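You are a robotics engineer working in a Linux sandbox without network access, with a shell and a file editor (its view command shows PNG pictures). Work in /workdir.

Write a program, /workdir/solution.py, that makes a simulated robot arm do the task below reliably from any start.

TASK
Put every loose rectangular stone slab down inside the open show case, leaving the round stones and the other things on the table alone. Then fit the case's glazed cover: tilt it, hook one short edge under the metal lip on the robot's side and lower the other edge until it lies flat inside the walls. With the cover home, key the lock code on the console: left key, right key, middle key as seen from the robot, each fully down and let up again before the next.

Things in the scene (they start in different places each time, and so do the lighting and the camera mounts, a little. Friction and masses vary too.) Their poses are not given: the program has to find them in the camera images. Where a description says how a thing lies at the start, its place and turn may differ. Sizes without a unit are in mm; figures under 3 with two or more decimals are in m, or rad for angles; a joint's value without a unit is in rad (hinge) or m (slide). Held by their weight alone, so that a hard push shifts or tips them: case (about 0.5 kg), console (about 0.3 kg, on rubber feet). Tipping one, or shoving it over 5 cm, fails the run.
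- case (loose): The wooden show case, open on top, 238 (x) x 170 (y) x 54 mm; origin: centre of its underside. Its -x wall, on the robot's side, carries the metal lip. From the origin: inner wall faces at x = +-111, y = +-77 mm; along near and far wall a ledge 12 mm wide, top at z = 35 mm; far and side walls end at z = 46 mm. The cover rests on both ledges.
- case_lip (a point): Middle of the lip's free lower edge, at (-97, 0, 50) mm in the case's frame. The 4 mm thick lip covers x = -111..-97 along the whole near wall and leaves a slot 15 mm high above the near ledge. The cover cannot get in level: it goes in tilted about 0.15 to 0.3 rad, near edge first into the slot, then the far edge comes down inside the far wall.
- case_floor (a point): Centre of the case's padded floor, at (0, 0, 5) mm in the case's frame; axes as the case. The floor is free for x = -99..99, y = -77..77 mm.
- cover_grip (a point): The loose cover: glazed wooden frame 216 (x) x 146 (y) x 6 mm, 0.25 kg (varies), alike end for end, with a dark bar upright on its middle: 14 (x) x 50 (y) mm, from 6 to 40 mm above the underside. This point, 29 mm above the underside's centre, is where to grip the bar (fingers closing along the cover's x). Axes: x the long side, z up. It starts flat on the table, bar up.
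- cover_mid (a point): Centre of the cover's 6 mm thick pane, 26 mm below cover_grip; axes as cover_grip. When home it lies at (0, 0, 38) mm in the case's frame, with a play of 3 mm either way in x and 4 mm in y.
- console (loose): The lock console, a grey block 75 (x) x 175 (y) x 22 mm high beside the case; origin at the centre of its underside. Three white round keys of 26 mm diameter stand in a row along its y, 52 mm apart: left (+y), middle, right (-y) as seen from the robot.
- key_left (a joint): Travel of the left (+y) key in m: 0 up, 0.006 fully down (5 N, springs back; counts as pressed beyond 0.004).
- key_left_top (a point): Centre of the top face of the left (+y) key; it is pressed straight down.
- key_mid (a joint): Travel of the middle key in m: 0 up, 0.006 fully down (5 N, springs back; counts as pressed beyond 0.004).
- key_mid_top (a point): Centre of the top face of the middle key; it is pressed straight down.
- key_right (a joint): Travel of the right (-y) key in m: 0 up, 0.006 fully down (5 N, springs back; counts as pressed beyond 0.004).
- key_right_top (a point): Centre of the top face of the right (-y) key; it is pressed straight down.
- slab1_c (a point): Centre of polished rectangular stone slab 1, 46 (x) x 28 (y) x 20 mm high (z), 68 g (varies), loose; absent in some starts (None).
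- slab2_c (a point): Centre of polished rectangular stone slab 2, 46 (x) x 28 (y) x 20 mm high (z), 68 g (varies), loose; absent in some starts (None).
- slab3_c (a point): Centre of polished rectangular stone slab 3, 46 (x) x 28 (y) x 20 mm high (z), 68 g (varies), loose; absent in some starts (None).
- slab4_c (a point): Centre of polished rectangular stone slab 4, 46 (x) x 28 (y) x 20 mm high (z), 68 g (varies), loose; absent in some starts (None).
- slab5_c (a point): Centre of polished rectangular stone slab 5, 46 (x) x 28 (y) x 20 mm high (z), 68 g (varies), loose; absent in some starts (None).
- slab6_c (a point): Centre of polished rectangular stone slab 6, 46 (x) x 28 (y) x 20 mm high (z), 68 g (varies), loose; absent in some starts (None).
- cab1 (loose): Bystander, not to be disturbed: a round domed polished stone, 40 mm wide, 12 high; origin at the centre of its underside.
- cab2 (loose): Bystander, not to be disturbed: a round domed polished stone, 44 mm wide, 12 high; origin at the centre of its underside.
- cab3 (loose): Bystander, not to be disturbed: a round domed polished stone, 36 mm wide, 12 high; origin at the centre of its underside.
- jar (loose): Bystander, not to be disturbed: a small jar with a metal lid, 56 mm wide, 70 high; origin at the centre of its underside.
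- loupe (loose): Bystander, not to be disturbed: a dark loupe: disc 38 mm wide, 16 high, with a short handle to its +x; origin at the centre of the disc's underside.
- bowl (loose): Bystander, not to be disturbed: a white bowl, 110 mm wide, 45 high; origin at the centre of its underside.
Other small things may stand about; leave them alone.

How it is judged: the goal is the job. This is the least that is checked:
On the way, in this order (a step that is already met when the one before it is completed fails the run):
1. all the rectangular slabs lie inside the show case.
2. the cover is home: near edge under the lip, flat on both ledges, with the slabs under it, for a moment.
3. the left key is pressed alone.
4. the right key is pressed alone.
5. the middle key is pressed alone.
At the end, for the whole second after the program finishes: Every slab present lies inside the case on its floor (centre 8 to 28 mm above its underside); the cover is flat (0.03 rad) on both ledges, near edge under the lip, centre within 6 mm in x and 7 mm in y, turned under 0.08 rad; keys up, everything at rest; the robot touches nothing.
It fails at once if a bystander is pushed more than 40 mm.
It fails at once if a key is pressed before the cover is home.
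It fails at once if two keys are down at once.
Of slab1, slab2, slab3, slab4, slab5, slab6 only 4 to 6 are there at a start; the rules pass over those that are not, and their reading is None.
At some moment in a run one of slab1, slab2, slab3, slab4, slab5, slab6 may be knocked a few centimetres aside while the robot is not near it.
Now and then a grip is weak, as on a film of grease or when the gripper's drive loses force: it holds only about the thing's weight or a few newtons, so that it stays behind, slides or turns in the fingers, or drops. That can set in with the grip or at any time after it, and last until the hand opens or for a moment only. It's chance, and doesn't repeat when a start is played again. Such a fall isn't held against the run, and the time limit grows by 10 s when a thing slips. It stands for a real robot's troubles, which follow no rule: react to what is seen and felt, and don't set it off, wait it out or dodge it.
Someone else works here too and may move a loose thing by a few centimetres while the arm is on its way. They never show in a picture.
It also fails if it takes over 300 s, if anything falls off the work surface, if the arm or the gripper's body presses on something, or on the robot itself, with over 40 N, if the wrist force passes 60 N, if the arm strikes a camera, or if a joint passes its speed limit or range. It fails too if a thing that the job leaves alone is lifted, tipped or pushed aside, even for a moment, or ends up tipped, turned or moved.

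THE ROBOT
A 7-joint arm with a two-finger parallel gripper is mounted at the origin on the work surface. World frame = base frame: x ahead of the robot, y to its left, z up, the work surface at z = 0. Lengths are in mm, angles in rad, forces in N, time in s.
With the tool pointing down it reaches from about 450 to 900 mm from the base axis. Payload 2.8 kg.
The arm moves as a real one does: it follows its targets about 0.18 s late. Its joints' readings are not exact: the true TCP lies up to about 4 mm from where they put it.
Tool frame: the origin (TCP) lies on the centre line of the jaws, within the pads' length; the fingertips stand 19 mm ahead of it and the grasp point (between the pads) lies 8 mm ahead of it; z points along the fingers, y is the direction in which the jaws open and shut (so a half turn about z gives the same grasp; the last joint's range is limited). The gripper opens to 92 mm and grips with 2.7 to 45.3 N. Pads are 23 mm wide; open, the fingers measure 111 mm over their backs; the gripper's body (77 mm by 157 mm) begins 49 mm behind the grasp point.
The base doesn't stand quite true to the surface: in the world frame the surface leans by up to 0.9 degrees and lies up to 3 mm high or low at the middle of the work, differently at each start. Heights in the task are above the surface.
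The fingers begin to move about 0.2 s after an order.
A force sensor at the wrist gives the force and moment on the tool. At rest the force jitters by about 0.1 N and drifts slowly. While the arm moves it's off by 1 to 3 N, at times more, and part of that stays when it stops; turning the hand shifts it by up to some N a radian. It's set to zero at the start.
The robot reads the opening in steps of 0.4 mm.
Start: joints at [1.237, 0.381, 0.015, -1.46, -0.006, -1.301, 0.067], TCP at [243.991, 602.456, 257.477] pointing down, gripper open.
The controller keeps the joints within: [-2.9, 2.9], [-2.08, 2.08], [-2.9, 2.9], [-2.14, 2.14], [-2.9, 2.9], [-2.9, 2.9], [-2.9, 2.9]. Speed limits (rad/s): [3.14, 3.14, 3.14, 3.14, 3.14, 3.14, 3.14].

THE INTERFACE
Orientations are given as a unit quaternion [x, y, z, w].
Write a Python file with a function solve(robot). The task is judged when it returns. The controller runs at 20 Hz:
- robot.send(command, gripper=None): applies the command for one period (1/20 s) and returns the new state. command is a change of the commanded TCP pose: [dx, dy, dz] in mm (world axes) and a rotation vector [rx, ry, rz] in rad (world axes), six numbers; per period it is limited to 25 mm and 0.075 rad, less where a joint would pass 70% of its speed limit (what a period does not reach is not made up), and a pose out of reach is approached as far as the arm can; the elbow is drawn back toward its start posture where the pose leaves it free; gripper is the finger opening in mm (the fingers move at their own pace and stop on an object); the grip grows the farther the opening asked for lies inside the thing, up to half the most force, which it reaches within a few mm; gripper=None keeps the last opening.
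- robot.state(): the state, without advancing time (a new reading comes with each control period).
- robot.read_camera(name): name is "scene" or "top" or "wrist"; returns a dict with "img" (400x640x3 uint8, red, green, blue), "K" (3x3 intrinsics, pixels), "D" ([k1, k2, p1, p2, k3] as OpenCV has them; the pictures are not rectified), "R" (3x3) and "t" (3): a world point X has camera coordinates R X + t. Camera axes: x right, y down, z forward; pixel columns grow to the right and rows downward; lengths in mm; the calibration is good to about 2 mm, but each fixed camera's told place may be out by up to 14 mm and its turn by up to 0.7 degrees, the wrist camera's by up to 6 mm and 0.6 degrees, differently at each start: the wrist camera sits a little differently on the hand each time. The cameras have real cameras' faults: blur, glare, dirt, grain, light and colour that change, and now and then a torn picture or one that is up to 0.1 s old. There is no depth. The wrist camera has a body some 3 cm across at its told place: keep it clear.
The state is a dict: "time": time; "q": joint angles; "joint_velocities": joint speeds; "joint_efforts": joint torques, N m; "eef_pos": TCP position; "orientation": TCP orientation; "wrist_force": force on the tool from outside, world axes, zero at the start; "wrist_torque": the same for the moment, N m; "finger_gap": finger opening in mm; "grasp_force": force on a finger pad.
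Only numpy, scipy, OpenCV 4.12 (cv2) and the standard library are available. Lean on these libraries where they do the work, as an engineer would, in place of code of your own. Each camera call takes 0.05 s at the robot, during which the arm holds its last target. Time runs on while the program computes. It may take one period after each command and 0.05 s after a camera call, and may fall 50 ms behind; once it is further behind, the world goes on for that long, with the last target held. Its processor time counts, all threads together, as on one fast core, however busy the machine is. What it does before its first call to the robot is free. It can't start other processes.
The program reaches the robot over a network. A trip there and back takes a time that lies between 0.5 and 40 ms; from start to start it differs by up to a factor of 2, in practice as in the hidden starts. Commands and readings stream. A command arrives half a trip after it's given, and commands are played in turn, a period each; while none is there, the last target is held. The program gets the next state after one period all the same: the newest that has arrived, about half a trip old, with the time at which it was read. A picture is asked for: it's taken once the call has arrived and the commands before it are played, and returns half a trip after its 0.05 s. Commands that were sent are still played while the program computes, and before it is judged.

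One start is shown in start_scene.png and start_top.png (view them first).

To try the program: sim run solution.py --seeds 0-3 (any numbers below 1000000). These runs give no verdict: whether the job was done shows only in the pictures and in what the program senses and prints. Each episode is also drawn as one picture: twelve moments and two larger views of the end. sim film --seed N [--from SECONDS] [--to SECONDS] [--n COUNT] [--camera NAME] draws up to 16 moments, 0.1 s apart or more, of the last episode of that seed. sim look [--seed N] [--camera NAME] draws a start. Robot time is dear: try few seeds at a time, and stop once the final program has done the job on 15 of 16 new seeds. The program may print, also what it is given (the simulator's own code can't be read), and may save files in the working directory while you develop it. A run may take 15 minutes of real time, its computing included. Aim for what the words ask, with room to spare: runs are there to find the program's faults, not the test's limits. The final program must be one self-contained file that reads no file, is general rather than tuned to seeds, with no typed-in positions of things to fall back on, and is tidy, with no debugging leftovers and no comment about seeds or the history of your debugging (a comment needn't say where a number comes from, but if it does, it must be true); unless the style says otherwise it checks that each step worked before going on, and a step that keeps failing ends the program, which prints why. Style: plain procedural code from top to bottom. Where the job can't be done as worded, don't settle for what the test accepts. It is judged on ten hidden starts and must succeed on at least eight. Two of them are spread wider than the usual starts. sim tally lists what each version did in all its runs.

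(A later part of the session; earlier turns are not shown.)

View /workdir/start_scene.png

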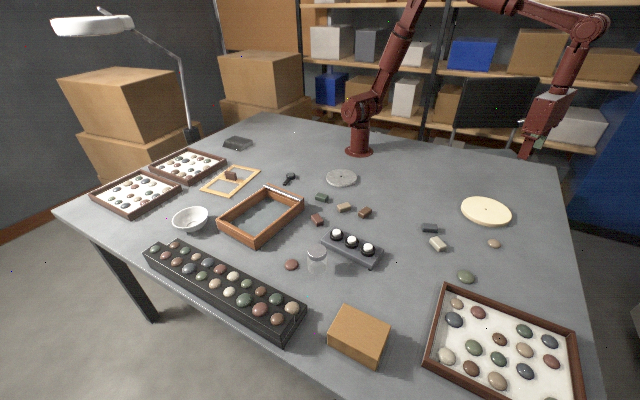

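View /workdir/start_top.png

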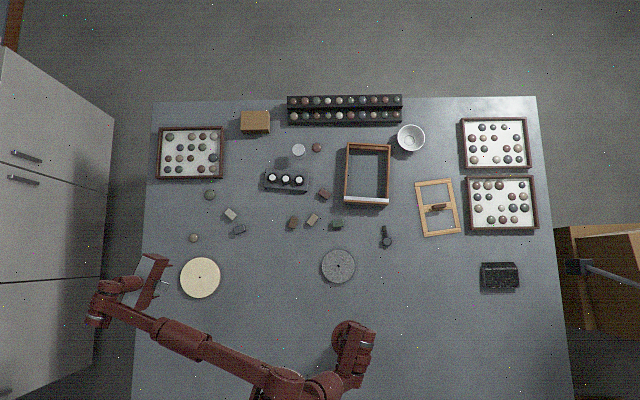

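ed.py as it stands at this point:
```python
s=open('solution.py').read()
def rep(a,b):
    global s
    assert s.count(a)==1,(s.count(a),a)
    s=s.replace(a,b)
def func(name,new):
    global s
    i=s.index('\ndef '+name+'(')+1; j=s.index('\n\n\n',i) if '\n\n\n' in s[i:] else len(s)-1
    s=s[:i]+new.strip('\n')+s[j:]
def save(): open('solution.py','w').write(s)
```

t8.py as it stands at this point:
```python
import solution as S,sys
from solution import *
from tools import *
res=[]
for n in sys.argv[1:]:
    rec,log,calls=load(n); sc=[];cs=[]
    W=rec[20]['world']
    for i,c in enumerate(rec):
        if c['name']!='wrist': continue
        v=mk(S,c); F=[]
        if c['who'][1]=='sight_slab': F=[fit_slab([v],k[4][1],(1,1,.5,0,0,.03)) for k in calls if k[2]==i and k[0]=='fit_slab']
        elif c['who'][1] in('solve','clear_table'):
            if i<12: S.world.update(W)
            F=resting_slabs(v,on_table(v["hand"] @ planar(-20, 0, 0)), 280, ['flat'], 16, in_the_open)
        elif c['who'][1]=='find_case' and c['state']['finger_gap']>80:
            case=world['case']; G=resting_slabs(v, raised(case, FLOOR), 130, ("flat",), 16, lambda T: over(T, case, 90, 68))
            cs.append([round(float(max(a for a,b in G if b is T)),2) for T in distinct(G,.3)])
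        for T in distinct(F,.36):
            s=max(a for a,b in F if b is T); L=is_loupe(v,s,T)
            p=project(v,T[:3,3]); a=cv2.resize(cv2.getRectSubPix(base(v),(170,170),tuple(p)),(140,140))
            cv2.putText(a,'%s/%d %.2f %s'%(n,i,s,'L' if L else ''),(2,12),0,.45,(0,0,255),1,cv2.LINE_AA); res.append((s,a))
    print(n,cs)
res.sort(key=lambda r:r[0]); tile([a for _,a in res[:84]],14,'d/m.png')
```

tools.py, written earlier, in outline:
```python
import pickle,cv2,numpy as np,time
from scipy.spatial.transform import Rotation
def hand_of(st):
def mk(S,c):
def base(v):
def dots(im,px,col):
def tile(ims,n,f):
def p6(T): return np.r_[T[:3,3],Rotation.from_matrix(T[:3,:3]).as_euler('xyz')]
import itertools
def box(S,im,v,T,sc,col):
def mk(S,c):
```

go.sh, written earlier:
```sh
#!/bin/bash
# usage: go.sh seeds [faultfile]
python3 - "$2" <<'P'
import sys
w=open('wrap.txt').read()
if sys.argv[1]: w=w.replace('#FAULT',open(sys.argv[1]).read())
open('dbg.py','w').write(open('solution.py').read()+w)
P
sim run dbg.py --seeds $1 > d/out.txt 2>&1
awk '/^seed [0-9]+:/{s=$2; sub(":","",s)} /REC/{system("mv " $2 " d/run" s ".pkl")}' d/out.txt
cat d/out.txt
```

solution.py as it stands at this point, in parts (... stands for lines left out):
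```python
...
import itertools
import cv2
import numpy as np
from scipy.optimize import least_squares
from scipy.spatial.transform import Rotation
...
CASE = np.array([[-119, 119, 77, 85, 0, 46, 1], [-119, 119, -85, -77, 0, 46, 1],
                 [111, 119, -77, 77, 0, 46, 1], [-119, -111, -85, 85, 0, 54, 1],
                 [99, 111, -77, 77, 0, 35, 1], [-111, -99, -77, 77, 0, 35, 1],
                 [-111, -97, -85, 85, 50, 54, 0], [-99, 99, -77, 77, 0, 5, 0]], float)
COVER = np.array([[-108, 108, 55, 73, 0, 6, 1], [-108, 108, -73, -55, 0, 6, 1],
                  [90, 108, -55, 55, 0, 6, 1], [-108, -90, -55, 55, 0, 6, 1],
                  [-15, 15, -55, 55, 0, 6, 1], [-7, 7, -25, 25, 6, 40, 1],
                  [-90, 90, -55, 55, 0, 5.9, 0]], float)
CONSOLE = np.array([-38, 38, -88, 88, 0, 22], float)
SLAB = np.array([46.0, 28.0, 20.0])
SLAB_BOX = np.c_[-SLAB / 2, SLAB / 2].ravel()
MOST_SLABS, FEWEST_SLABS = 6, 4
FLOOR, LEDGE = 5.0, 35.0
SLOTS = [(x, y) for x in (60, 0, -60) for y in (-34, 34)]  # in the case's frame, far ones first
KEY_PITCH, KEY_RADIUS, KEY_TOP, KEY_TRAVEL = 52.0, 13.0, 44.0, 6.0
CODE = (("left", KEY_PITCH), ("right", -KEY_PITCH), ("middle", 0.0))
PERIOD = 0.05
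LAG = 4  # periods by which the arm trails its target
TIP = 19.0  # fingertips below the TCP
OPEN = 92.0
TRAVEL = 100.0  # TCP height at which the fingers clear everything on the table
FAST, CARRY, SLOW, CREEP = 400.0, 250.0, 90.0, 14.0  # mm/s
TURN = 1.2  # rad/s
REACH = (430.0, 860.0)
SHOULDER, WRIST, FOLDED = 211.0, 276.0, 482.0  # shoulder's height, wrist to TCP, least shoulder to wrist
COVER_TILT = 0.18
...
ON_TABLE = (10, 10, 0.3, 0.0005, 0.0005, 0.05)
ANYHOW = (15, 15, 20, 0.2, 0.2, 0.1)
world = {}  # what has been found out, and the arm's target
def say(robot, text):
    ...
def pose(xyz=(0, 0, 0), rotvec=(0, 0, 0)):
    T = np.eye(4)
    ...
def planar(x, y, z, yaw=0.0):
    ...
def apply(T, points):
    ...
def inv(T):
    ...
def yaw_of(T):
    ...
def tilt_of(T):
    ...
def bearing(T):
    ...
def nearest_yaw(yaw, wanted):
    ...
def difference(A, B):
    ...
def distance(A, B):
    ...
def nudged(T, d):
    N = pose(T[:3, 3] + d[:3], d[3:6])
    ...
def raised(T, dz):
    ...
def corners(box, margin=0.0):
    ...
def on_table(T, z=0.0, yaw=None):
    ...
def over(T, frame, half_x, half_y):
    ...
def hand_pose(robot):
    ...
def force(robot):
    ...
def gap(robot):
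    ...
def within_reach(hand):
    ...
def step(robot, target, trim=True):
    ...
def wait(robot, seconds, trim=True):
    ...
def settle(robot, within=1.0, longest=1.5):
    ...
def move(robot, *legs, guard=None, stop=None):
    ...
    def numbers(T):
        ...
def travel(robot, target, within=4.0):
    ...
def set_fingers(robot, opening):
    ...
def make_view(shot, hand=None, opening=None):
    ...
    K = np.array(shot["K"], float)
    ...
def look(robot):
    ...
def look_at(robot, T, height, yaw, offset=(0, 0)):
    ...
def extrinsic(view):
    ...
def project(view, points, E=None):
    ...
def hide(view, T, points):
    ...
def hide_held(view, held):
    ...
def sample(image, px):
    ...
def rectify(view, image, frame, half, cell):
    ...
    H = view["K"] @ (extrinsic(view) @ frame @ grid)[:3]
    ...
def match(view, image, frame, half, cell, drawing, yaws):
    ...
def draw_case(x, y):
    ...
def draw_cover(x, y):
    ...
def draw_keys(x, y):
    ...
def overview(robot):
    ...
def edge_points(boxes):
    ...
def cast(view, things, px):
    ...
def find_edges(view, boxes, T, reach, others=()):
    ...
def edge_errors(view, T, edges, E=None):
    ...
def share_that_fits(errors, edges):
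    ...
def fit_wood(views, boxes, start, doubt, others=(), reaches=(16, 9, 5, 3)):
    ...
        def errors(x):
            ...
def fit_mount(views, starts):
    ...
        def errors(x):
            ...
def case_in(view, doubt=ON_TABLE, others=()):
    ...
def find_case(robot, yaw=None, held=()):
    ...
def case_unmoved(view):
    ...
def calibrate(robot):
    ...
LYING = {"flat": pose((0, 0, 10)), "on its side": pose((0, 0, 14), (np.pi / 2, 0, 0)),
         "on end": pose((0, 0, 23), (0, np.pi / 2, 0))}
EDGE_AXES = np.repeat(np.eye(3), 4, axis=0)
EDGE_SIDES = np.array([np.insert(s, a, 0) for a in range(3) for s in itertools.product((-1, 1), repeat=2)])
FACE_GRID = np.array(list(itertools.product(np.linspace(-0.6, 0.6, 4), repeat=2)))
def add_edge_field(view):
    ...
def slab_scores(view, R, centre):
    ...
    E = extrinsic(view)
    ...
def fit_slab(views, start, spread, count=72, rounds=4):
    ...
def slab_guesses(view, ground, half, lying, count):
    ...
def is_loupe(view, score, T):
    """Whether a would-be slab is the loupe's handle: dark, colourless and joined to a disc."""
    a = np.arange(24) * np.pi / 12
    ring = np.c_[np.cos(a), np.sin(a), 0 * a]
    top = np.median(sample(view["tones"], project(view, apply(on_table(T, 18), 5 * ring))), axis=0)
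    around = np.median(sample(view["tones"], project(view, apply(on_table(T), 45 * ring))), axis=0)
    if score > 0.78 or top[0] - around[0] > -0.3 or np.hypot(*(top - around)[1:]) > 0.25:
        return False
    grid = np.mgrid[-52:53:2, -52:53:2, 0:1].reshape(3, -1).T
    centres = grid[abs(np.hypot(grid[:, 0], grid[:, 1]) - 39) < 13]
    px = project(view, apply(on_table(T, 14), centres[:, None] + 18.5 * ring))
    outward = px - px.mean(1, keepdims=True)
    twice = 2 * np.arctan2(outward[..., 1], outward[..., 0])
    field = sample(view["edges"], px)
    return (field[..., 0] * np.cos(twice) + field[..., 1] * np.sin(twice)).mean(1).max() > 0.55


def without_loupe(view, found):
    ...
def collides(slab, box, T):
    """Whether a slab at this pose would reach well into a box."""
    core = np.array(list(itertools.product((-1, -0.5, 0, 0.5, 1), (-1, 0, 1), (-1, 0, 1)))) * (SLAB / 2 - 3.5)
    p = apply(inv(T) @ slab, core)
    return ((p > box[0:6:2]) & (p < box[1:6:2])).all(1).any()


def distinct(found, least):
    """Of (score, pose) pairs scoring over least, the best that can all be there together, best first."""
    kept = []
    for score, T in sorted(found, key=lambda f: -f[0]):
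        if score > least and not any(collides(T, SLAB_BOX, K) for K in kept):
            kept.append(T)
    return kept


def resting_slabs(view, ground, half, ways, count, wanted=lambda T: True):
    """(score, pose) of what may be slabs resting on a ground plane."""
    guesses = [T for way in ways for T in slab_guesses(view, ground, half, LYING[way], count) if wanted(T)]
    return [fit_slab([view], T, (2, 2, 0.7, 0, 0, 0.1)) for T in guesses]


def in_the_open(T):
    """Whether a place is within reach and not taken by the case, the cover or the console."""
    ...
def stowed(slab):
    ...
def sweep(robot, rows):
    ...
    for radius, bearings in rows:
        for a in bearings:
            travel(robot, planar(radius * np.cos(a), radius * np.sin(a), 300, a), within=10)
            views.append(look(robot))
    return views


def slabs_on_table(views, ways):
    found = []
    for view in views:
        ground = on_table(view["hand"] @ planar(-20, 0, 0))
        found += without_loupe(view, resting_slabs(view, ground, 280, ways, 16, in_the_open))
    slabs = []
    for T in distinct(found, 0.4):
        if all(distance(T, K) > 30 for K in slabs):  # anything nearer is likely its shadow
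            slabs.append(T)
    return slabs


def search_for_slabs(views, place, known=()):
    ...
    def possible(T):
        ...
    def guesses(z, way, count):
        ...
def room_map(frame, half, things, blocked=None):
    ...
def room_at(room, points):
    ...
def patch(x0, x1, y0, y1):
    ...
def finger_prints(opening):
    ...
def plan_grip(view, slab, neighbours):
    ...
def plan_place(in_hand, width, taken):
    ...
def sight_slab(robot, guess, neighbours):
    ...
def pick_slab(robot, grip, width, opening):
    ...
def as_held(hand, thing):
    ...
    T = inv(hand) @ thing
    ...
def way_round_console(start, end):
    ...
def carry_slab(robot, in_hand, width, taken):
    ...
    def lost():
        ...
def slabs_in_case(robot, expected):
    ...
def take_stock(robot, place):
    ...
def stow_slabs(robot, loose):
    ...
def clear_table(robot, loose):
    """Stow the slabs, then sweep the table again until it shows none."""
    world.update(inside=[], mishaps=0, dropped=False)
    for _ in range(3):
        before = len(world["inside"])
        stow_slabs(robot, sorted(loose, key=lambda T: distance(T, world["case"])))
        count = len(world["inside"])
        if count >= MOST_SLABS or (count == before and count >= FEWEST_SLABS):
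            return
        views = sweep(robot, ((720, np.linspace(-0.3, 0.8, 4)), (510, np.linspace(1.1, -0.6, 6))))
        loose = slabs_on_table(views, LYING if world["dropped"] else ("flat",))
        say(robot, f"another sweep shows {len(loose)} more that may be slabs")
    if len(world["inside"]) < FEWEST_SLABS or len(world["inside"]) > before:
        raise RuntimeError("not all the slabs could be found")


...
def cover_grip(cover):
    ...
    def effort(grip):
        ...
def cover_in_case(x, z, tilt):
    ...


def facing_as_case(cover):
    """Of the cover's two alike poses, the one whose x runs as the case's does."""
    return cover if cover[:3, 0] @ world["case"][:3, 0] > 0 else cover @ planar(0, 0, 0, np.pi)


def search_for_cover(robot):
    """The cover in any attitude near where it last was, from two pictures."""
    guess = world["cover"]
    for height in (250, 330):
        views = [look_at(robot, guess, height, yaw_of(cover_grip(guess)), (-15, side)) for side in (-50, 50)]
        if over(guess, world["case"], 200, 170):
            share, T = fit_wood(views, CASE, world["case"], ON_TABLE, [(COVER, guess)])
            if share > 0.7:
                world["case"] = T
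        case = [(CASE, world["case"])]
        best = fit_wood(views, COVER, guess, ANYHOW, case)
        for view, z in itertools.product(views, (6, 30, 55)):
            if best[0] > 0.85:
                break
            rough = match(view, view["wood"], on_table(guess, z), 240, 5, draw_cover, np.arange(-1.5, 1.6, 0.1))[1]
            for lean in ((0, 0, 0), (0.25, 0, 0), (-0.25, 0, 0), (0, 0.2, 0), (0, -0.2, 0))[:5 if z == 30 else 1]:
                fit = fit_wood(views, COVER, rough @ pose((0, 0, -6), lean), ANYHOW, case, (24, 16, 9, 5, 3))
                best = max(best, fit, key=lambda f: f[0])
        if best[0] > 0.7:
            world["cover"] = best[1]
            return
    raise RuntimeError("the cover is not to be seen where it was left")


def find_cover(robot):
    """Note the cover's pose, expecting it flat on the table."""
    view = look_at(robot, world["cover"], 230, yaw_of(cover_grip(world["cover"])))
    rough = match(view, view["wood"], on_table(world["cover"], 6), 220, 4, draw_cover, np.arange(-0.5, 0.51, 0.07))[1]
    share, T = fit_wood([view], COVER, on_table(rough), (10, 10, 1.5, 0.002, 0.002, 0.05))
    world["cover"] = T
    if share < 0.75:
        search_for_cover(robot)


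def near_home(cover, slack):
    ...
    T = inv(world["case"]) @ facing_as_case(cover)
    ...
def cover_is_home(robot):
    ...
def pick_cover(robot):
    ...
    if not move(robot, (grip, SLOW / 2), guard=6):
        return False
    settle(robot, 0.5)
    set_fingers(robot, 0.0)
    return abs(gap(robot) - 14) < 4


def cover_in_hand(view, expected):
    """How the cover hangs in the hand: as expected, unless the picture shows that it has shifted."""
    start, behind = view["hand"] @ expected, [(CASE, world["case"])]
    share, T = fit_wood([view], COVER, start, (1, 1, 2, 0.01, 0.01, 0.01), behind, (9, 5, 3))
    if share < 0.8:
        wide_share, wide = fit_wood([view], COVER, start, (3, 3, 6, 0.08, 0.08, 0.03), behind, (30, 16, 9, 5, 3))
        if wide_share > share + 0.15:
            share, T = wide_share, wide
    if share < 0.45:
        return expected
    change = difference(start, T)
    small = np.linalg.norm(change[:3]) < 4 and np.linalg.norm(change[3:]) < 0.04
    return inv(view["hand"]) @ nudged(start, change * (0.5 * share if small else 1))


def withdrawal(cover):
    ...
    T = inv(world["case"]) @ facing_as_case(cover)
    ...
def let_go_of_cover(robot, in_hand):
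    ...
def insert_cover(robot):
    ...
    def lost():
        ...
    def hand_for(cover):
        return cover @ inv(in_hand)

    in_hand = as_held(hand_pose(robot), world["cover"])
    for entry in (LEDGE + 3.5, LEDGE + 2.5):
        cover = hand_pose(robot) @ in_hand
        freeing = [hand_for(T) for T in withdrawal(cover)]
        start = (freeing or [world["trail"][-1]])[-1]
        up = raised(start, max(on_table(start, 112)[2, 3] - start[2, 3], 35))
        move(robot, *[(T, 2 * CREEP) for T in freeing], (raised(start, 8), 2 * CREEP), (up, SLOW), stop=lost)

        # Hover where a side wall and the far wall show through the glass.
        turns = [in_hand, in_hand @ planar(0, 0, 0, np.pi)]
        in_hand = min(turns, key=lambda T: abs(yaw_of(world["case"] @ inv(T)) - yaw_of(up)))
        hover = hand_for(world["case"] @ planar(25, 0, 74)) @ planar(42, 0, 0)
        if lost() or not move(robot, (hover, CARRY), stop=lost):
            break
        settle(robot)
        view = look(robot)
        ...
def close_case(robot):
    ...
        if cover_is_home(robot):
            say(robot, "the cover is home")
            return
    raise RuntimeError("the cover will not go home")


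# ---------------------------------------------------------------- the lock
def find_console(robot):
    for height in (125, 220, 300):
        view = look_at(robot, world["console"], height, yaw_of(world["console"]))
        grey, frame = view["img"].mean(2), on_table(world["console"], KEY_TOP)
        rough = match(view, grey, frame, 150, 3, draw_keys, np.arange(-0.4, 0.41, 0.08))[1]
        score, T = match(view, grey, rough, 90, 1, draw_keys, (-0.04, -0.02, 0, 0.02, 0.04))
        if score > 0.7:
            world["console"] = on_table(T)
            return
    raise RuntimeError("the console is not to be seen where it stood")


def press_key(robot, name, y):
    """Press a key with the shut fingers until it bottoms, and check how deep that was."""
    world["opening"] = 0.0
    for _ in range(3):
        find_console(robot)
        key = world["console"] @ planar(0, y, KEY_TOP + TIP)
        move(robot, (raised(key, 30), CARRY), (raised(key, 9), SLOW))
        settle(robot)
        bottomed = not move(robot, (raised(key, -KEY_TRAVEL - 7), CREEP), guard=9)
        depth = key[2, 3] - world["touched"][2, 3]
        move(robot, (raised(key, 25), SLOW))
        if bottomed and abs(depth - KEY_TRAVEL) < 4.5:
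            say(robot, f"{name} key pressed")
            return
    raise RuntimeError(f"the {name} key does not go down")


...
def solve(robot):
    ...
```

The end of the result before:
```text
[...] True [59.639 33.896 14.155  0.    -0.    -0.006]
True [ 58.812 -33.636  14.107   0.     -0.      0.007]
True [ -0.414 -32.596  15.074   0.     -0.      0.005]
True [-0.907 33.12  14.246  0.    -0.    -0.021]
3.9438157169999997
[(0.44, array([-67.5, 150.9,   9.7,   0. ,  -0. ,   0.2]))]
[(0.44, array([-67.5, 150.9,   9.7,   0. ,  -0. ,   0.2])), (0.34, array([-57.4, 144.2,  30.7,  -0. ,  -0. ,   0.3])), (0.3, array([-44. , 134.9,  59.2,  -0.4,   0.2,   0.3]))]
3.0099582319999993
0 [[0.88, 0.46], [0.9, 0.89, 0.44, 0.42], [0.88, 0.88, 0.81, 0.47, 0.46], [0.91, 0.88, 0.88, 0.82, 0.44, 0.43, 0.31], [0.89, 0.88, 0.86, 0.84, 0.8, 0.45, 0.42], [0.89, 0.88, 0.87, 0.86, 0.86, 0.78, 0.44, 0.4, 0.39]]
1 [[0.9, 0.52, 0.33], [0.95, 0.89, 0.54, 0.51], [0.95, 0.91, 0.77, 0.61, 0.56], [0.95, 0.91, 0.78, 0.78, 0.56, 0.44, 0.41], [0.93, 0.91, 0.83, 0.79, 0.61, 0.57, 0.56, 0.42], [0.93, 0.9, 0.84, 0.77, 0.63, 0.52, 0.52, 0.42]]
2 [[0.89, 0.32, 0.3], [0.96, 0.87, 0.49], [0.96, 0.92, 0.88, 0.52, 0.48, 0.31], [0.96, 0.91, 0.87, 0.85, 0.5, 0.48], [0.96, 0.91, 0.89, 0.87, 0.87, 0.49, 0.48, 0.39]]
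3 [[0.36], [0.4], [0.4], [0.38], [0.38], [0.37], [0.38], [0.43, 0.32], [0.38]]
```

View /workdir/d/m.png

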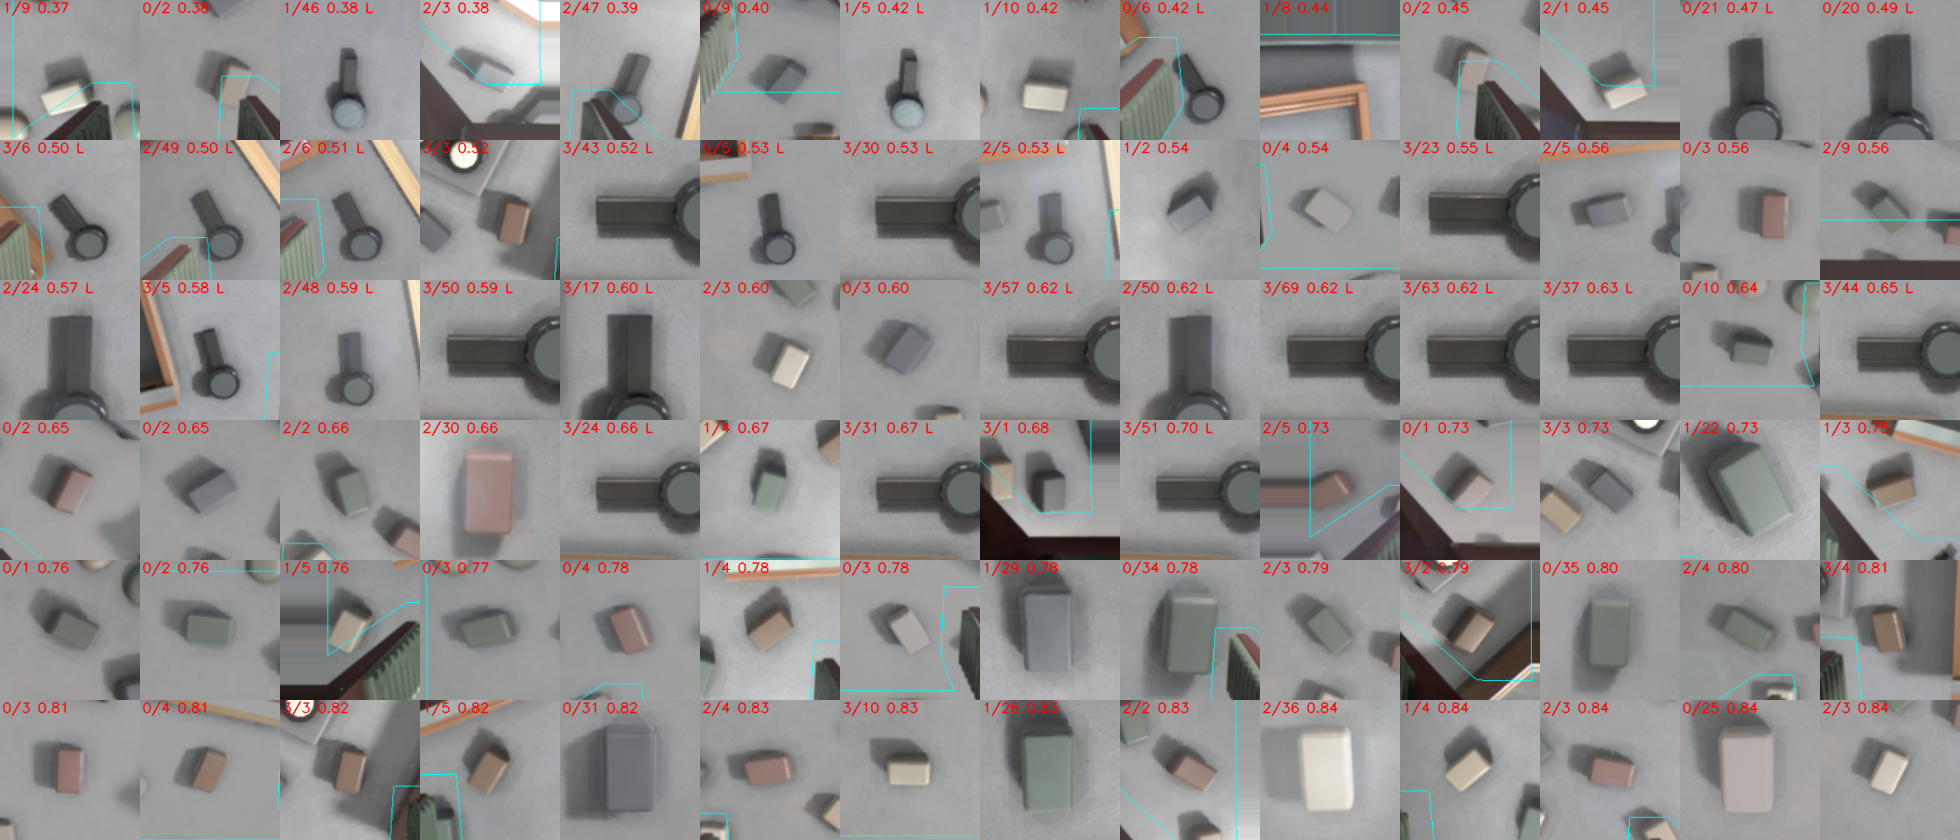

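```bash
cd /workdir; python3 - <<'E'
from ed import *
func('distinct','''
def distinct(found, least):
    """Of (score, pose) pairs scoring over least, the best that can all be there together, best first."""
    kept = []
    for score, T in sorted(found, key=lambda f: -f[0]):
        if score > least and not any(collides(T, SLAB_BOX, K) for K in kept):
            # A gap or a shadow beside a slab borrows that slab's edge.
            beside = any(abs(T[2, 3] - K[2, 3]) < 8 and collides(T, SLAB_BOX + (-9, 9) * 3, K) for K in kept)
            if not beside or 0.75 * score > least:
                kept.append(T)
    return kept
''')
rep("if score > 0.78 or top","if score > 0.82 or top")
func('slabs_on_table','''
def slabs_on_table(views, ways):
    found = []
    for view in views:
        ground = on_table(view["hand"] @ planar(-20, 0, 0))
        found += without_loupe(view, resting_slabs(view, ground, 280, ways, 16, in_the_open))
    return distinct(found, 0.42)
''')
save()
E
python3 t8.py 0 1 2; time ./go.sh 2-5
```

```text
0 [[0.88, 0.46], [0.9, 0.89, 0.44, 0.42], [0.88, 0.88, 0.81, 0.47, 0.46], [0.91, 0.88, 0.88, 0.82, 0.44, 0.43, 0.31], [0.89, 0.88, 0.86, 0.84, 0.8, 0.45, 0.42], [0.89, 0.88, 0.87, 0.86, 0.86, 0.78, 0.44, 0.4]]
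1 [[0.9, 0.52, 0.33], [0.95, 0.89, 0.54, 0.51], [0.95, 0.91, 0.77, 0.61, 0.56], [0.95, 0.91, 0.78, 0.78, 0.56, 0.44, 0.41], [0.93, 0.91, 0.83, 0.79, 0.61, 0.57, 0.56, 0.42], [0.93, 0.9, 0.84, 0.77, 0.63, 0.52, 0.52, 0.42]]
2 [[0.89, 0.3], [0.96, 0.87, 0.49], [0.96, 0.92, 0.88, 0.52, 0.48, 0.31], [0.96, 0.91, 0.87, 0.85, 0.5, 0.48], [0.96, 0.91, 0.89, 0.87, 0.87, 0.49, 0.48]]
seed 2: ran (158.19 s, 2.66 s of it while the program computed)
  peaks (forces smoothed over 0.04 s; joint_speed as a share of its limit): {'wrist_N': 12.56, 'joint_speed': 0.54}; upsets: ['case was moved 19 mm at 17.7 s', 'slab6 knocked at 58.8 s']
  printed:
      33.9 s  wrist camera calibrated, 5.6 mm from its told place
      38.6 s  6 things look like slabs
      49.7 s  1 in the case
      61.6 s  2 in the case
      73.0 s  3 in the case
      85.0 s  4 in the case
      98.4 s  5 in the case
     101.1 s  no slab there on a closer look
     116.0 s  another sweep shows 0 more that may be slabs
     141.4 s  the cover is home
     146.7 s  left key pressed
     151.4 s  right key pressed
     155.9 s  middle key pressed
     155.9 s  done
    REC d/r_21819666.pkl 57 pics, real 741
seed 3: ran (135.51 s, 2.27 s of it while the program computed)
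  peaks (forces smoothed over 0.04 s; joint_speed as a share of its limit): {'wrist_N': 13.01, 'joint_speed': 0.42}; upsets: ['slab1 was moved 25 mm at 3.5 s', 'slab6 knocked at 36.8 s']
  printed:
      26.7 s  wrist camera calibrated, 1.9 mm from its told place
      31.7 s  4 things look like slabs
      42.0 s  1 in the case
      53.2 s  2 in the case
      64.8 s  3 in the case
      78.7 s  4 in the case
      92.1 s  another sweep shows 0 more that may be slabs
     118.7 s  the cover is home
     124.1 s  left key pressed
     128.6 s  right key pressed
     133.2 s  middle key pressed
     133.2 s  done
    REC d/r_21707490.pkl 48 pics, real 629
seed 4: ran (135.44 s, 2.29 s of it while the program computed)
  peaks (forces smoothed over 0.04 s; joint_speed as a share of its limit): {'wrist_N': 12.47, 'joint_speed': 0.49}
  printed:
      26.0 s  wrist camera calibrated, 5.1 mm from its told place
      31.1 s  4 things look like slabs
      41.6 s  1 in the case
      54.0 s  2 in the case
      65.7 s  3 in the case
      77.8 s  4 in the case
      91.4 s  another sweep shows 0 more that may be slabs
     118.8 s  the cover is home
     124.0 s  left key pressed
     128.6 s  right key pressed
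     133.2 s  middle key pressed
     133.2 s  done
    REC d/r_21682848.pkl 47 pics, real 604
seed 5: ran (135.33 s, 2.47 s of it while the program computed)
  peaks (forces smoothed over 0.04 s; joint_speed as a share of its limit): {'wrist_N': 12.54, 'joint_speed': 0.51}; upsets: ['slab6 knocked at 65.1 s']
  printed:
      25.7 s  wrist camera calibrated, 4.3 mm from its told place
      30.4 s  4 things look like slabs
      41.0 s  1 in the case
      54.4 s  2 in the case
      65.7 s  3 in the case
      78.2 s  4 in the case
      91.3 s  another sweep shows 0 more that may be slabs
     118.7 s  the cover is home
     123.8 s  left key pressed
     128.6 s  right key pressed
     133.0 s  middle key pressed
     133.0 s  done
    REC d/r_21682084.pkl 48 pics, real 604
seed 2 drawn, picture: /workdir/pics/film_17_2.png
seed 3 drawn, picture: /workdir/pics/film_17_3.png
seed 4 drawn, picture: /workdir/pics/film_17_4.png
seed 5 drawn, picture: /workdir/pics/film_17_5.png
4 run

real	12m42.952s
user	0m0.219s
sys	0m0.123s
```

```bash
cd /workdir; cat > ends.py <<'E'
import sys,cv2,numpy as np
ims=[]
for f in sys.argv[1:]:
    a=cv2.imread(f); b=a[675:]; top=cv2.resize(b[100:300,680:1120],(880,400),interpolation=cv2.INTER_CUBIC)
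    cv2.putText(top,f.split('_')[-1],(5,25),0,.8,(0,255,255),2); ims.append(top)
while len(ims)%2: ims.append(ims[0]*0)
cv2.imwrite('d/e.png',np.vstack([np.hstack(ims[i:i+2]) for i in range(0,len(ims),2)]))
E
cat > covers.py <<'E'
import sys
from tools import *
import solution as S
ims=[]
for n in sys.argv[1:]:
    rec,log,calls=load(n)
    c=[c for c in rec if c['who'][1]=='search_for_cover'][-1]; im=c['img'][...,::-1].copy(); cv2.putText(im,n,(5,25),0,.8,(0,0,255),2); ims.append(im)
    K=[k[4][1][1] for k in calls if k[0]=='fit_wood' and k[4][0] and k[1]=='search_for_cover']
    case=rec[-1]['world']['case']
    T=S.inv(case)@K[-1]
    bar=min(l[0]['eef_pos'][2] for l in log if l[0]['time']>c['state']['time'] and l[0]['time']<c['state']['time']+6)-19-40-case[2,3]
    keys=[]; t=[x['state']['time'] for x in rec if x['who'][1]=='find_console' and x['state']['time']>c['state']['time']]
    for a in t:
        L=[l[0] for l in log if a+1<l[0]['time']<a+4.2]; z=np.array([l['eef_pos'][2] for l in L]); f=np.array([l['wrist_force'][2] for l in L]); f-=np.median(f[:10]); i=z.argmin()
        j=i
        while j>0 and f[j-1]>1.0: j-=1
        keys.append((round(float(z[j]-z[i]),1),round(float(f.max()),1),round(float(S.apply(S.inv(rec[-1]['world']['table']),L[i]['eef_pos'])[2]-19),1)))
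    print(n,'cover in case',p6(T),'felt underside %.1f'%bar,'keys (stroke,N,z)',keys,'inhand',[p6(k[4]) for k in calls if k[0]=='cover_in_hand'])
tile(ims,2 if len(ims)<5 else 3,'d/m.png')
E
python3 ends.py pics/film_17_*; python3 covers.py 2 3 4 5
```

View /workdir/d/e.png

View /workdir/d/m.png

```text
2 cover in case [ 0.051 -0.145 35.839  0.001 -0.002 -0.002] felt underside 35.2 keys (stroke,N,z) [(6.1, 11.4, 38.6), (6.1, 12.3, 38.4), (6.1, 10.9, 38.6)] inhand [array([  0.42 ,   0.21 , -36.317,  -0.004,  -0.001,  -1.572])]
3 cover in case [-0.783 -0.897 35.163 -0.049 -0.01   0.002] felt underside 35.2 keys (stroke,N,z) [(6.0, 14.0, 38.7), (6.0, 12.5, 38.5), (6.0, 11.7, 38.6)] inhand [array([ -0.118,  -0.188, -36.254,  -0.002,  -0.002,   1.572])]
4 cover in case [ 0.679 -0.454 35.188  0.003 -0.006  0.   ] felt underside 35.4 keys (stroke,N,z) [(6.1, 12.3, 38.3), (5.9, 11.5, 38.2), (5.9, 11.5, 38.2)] inhand [array([  0.092,   0.075, -36.895,  -0.005,  -0.   ,  -1.569])]
5 cover in case [ 0.264 -0.655 33.896 -0.009 -0.005 -0.003] felt underside 35.2 keys (stroke,N,z) [(6.1, 11.2, 38.7), (6.1, 12.1, 38.4), (6.1, 11.2, 38.6)] inhand [array([  0.543,   0.338, -36.267,   0.001,   0.001,  -1.572])]
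```

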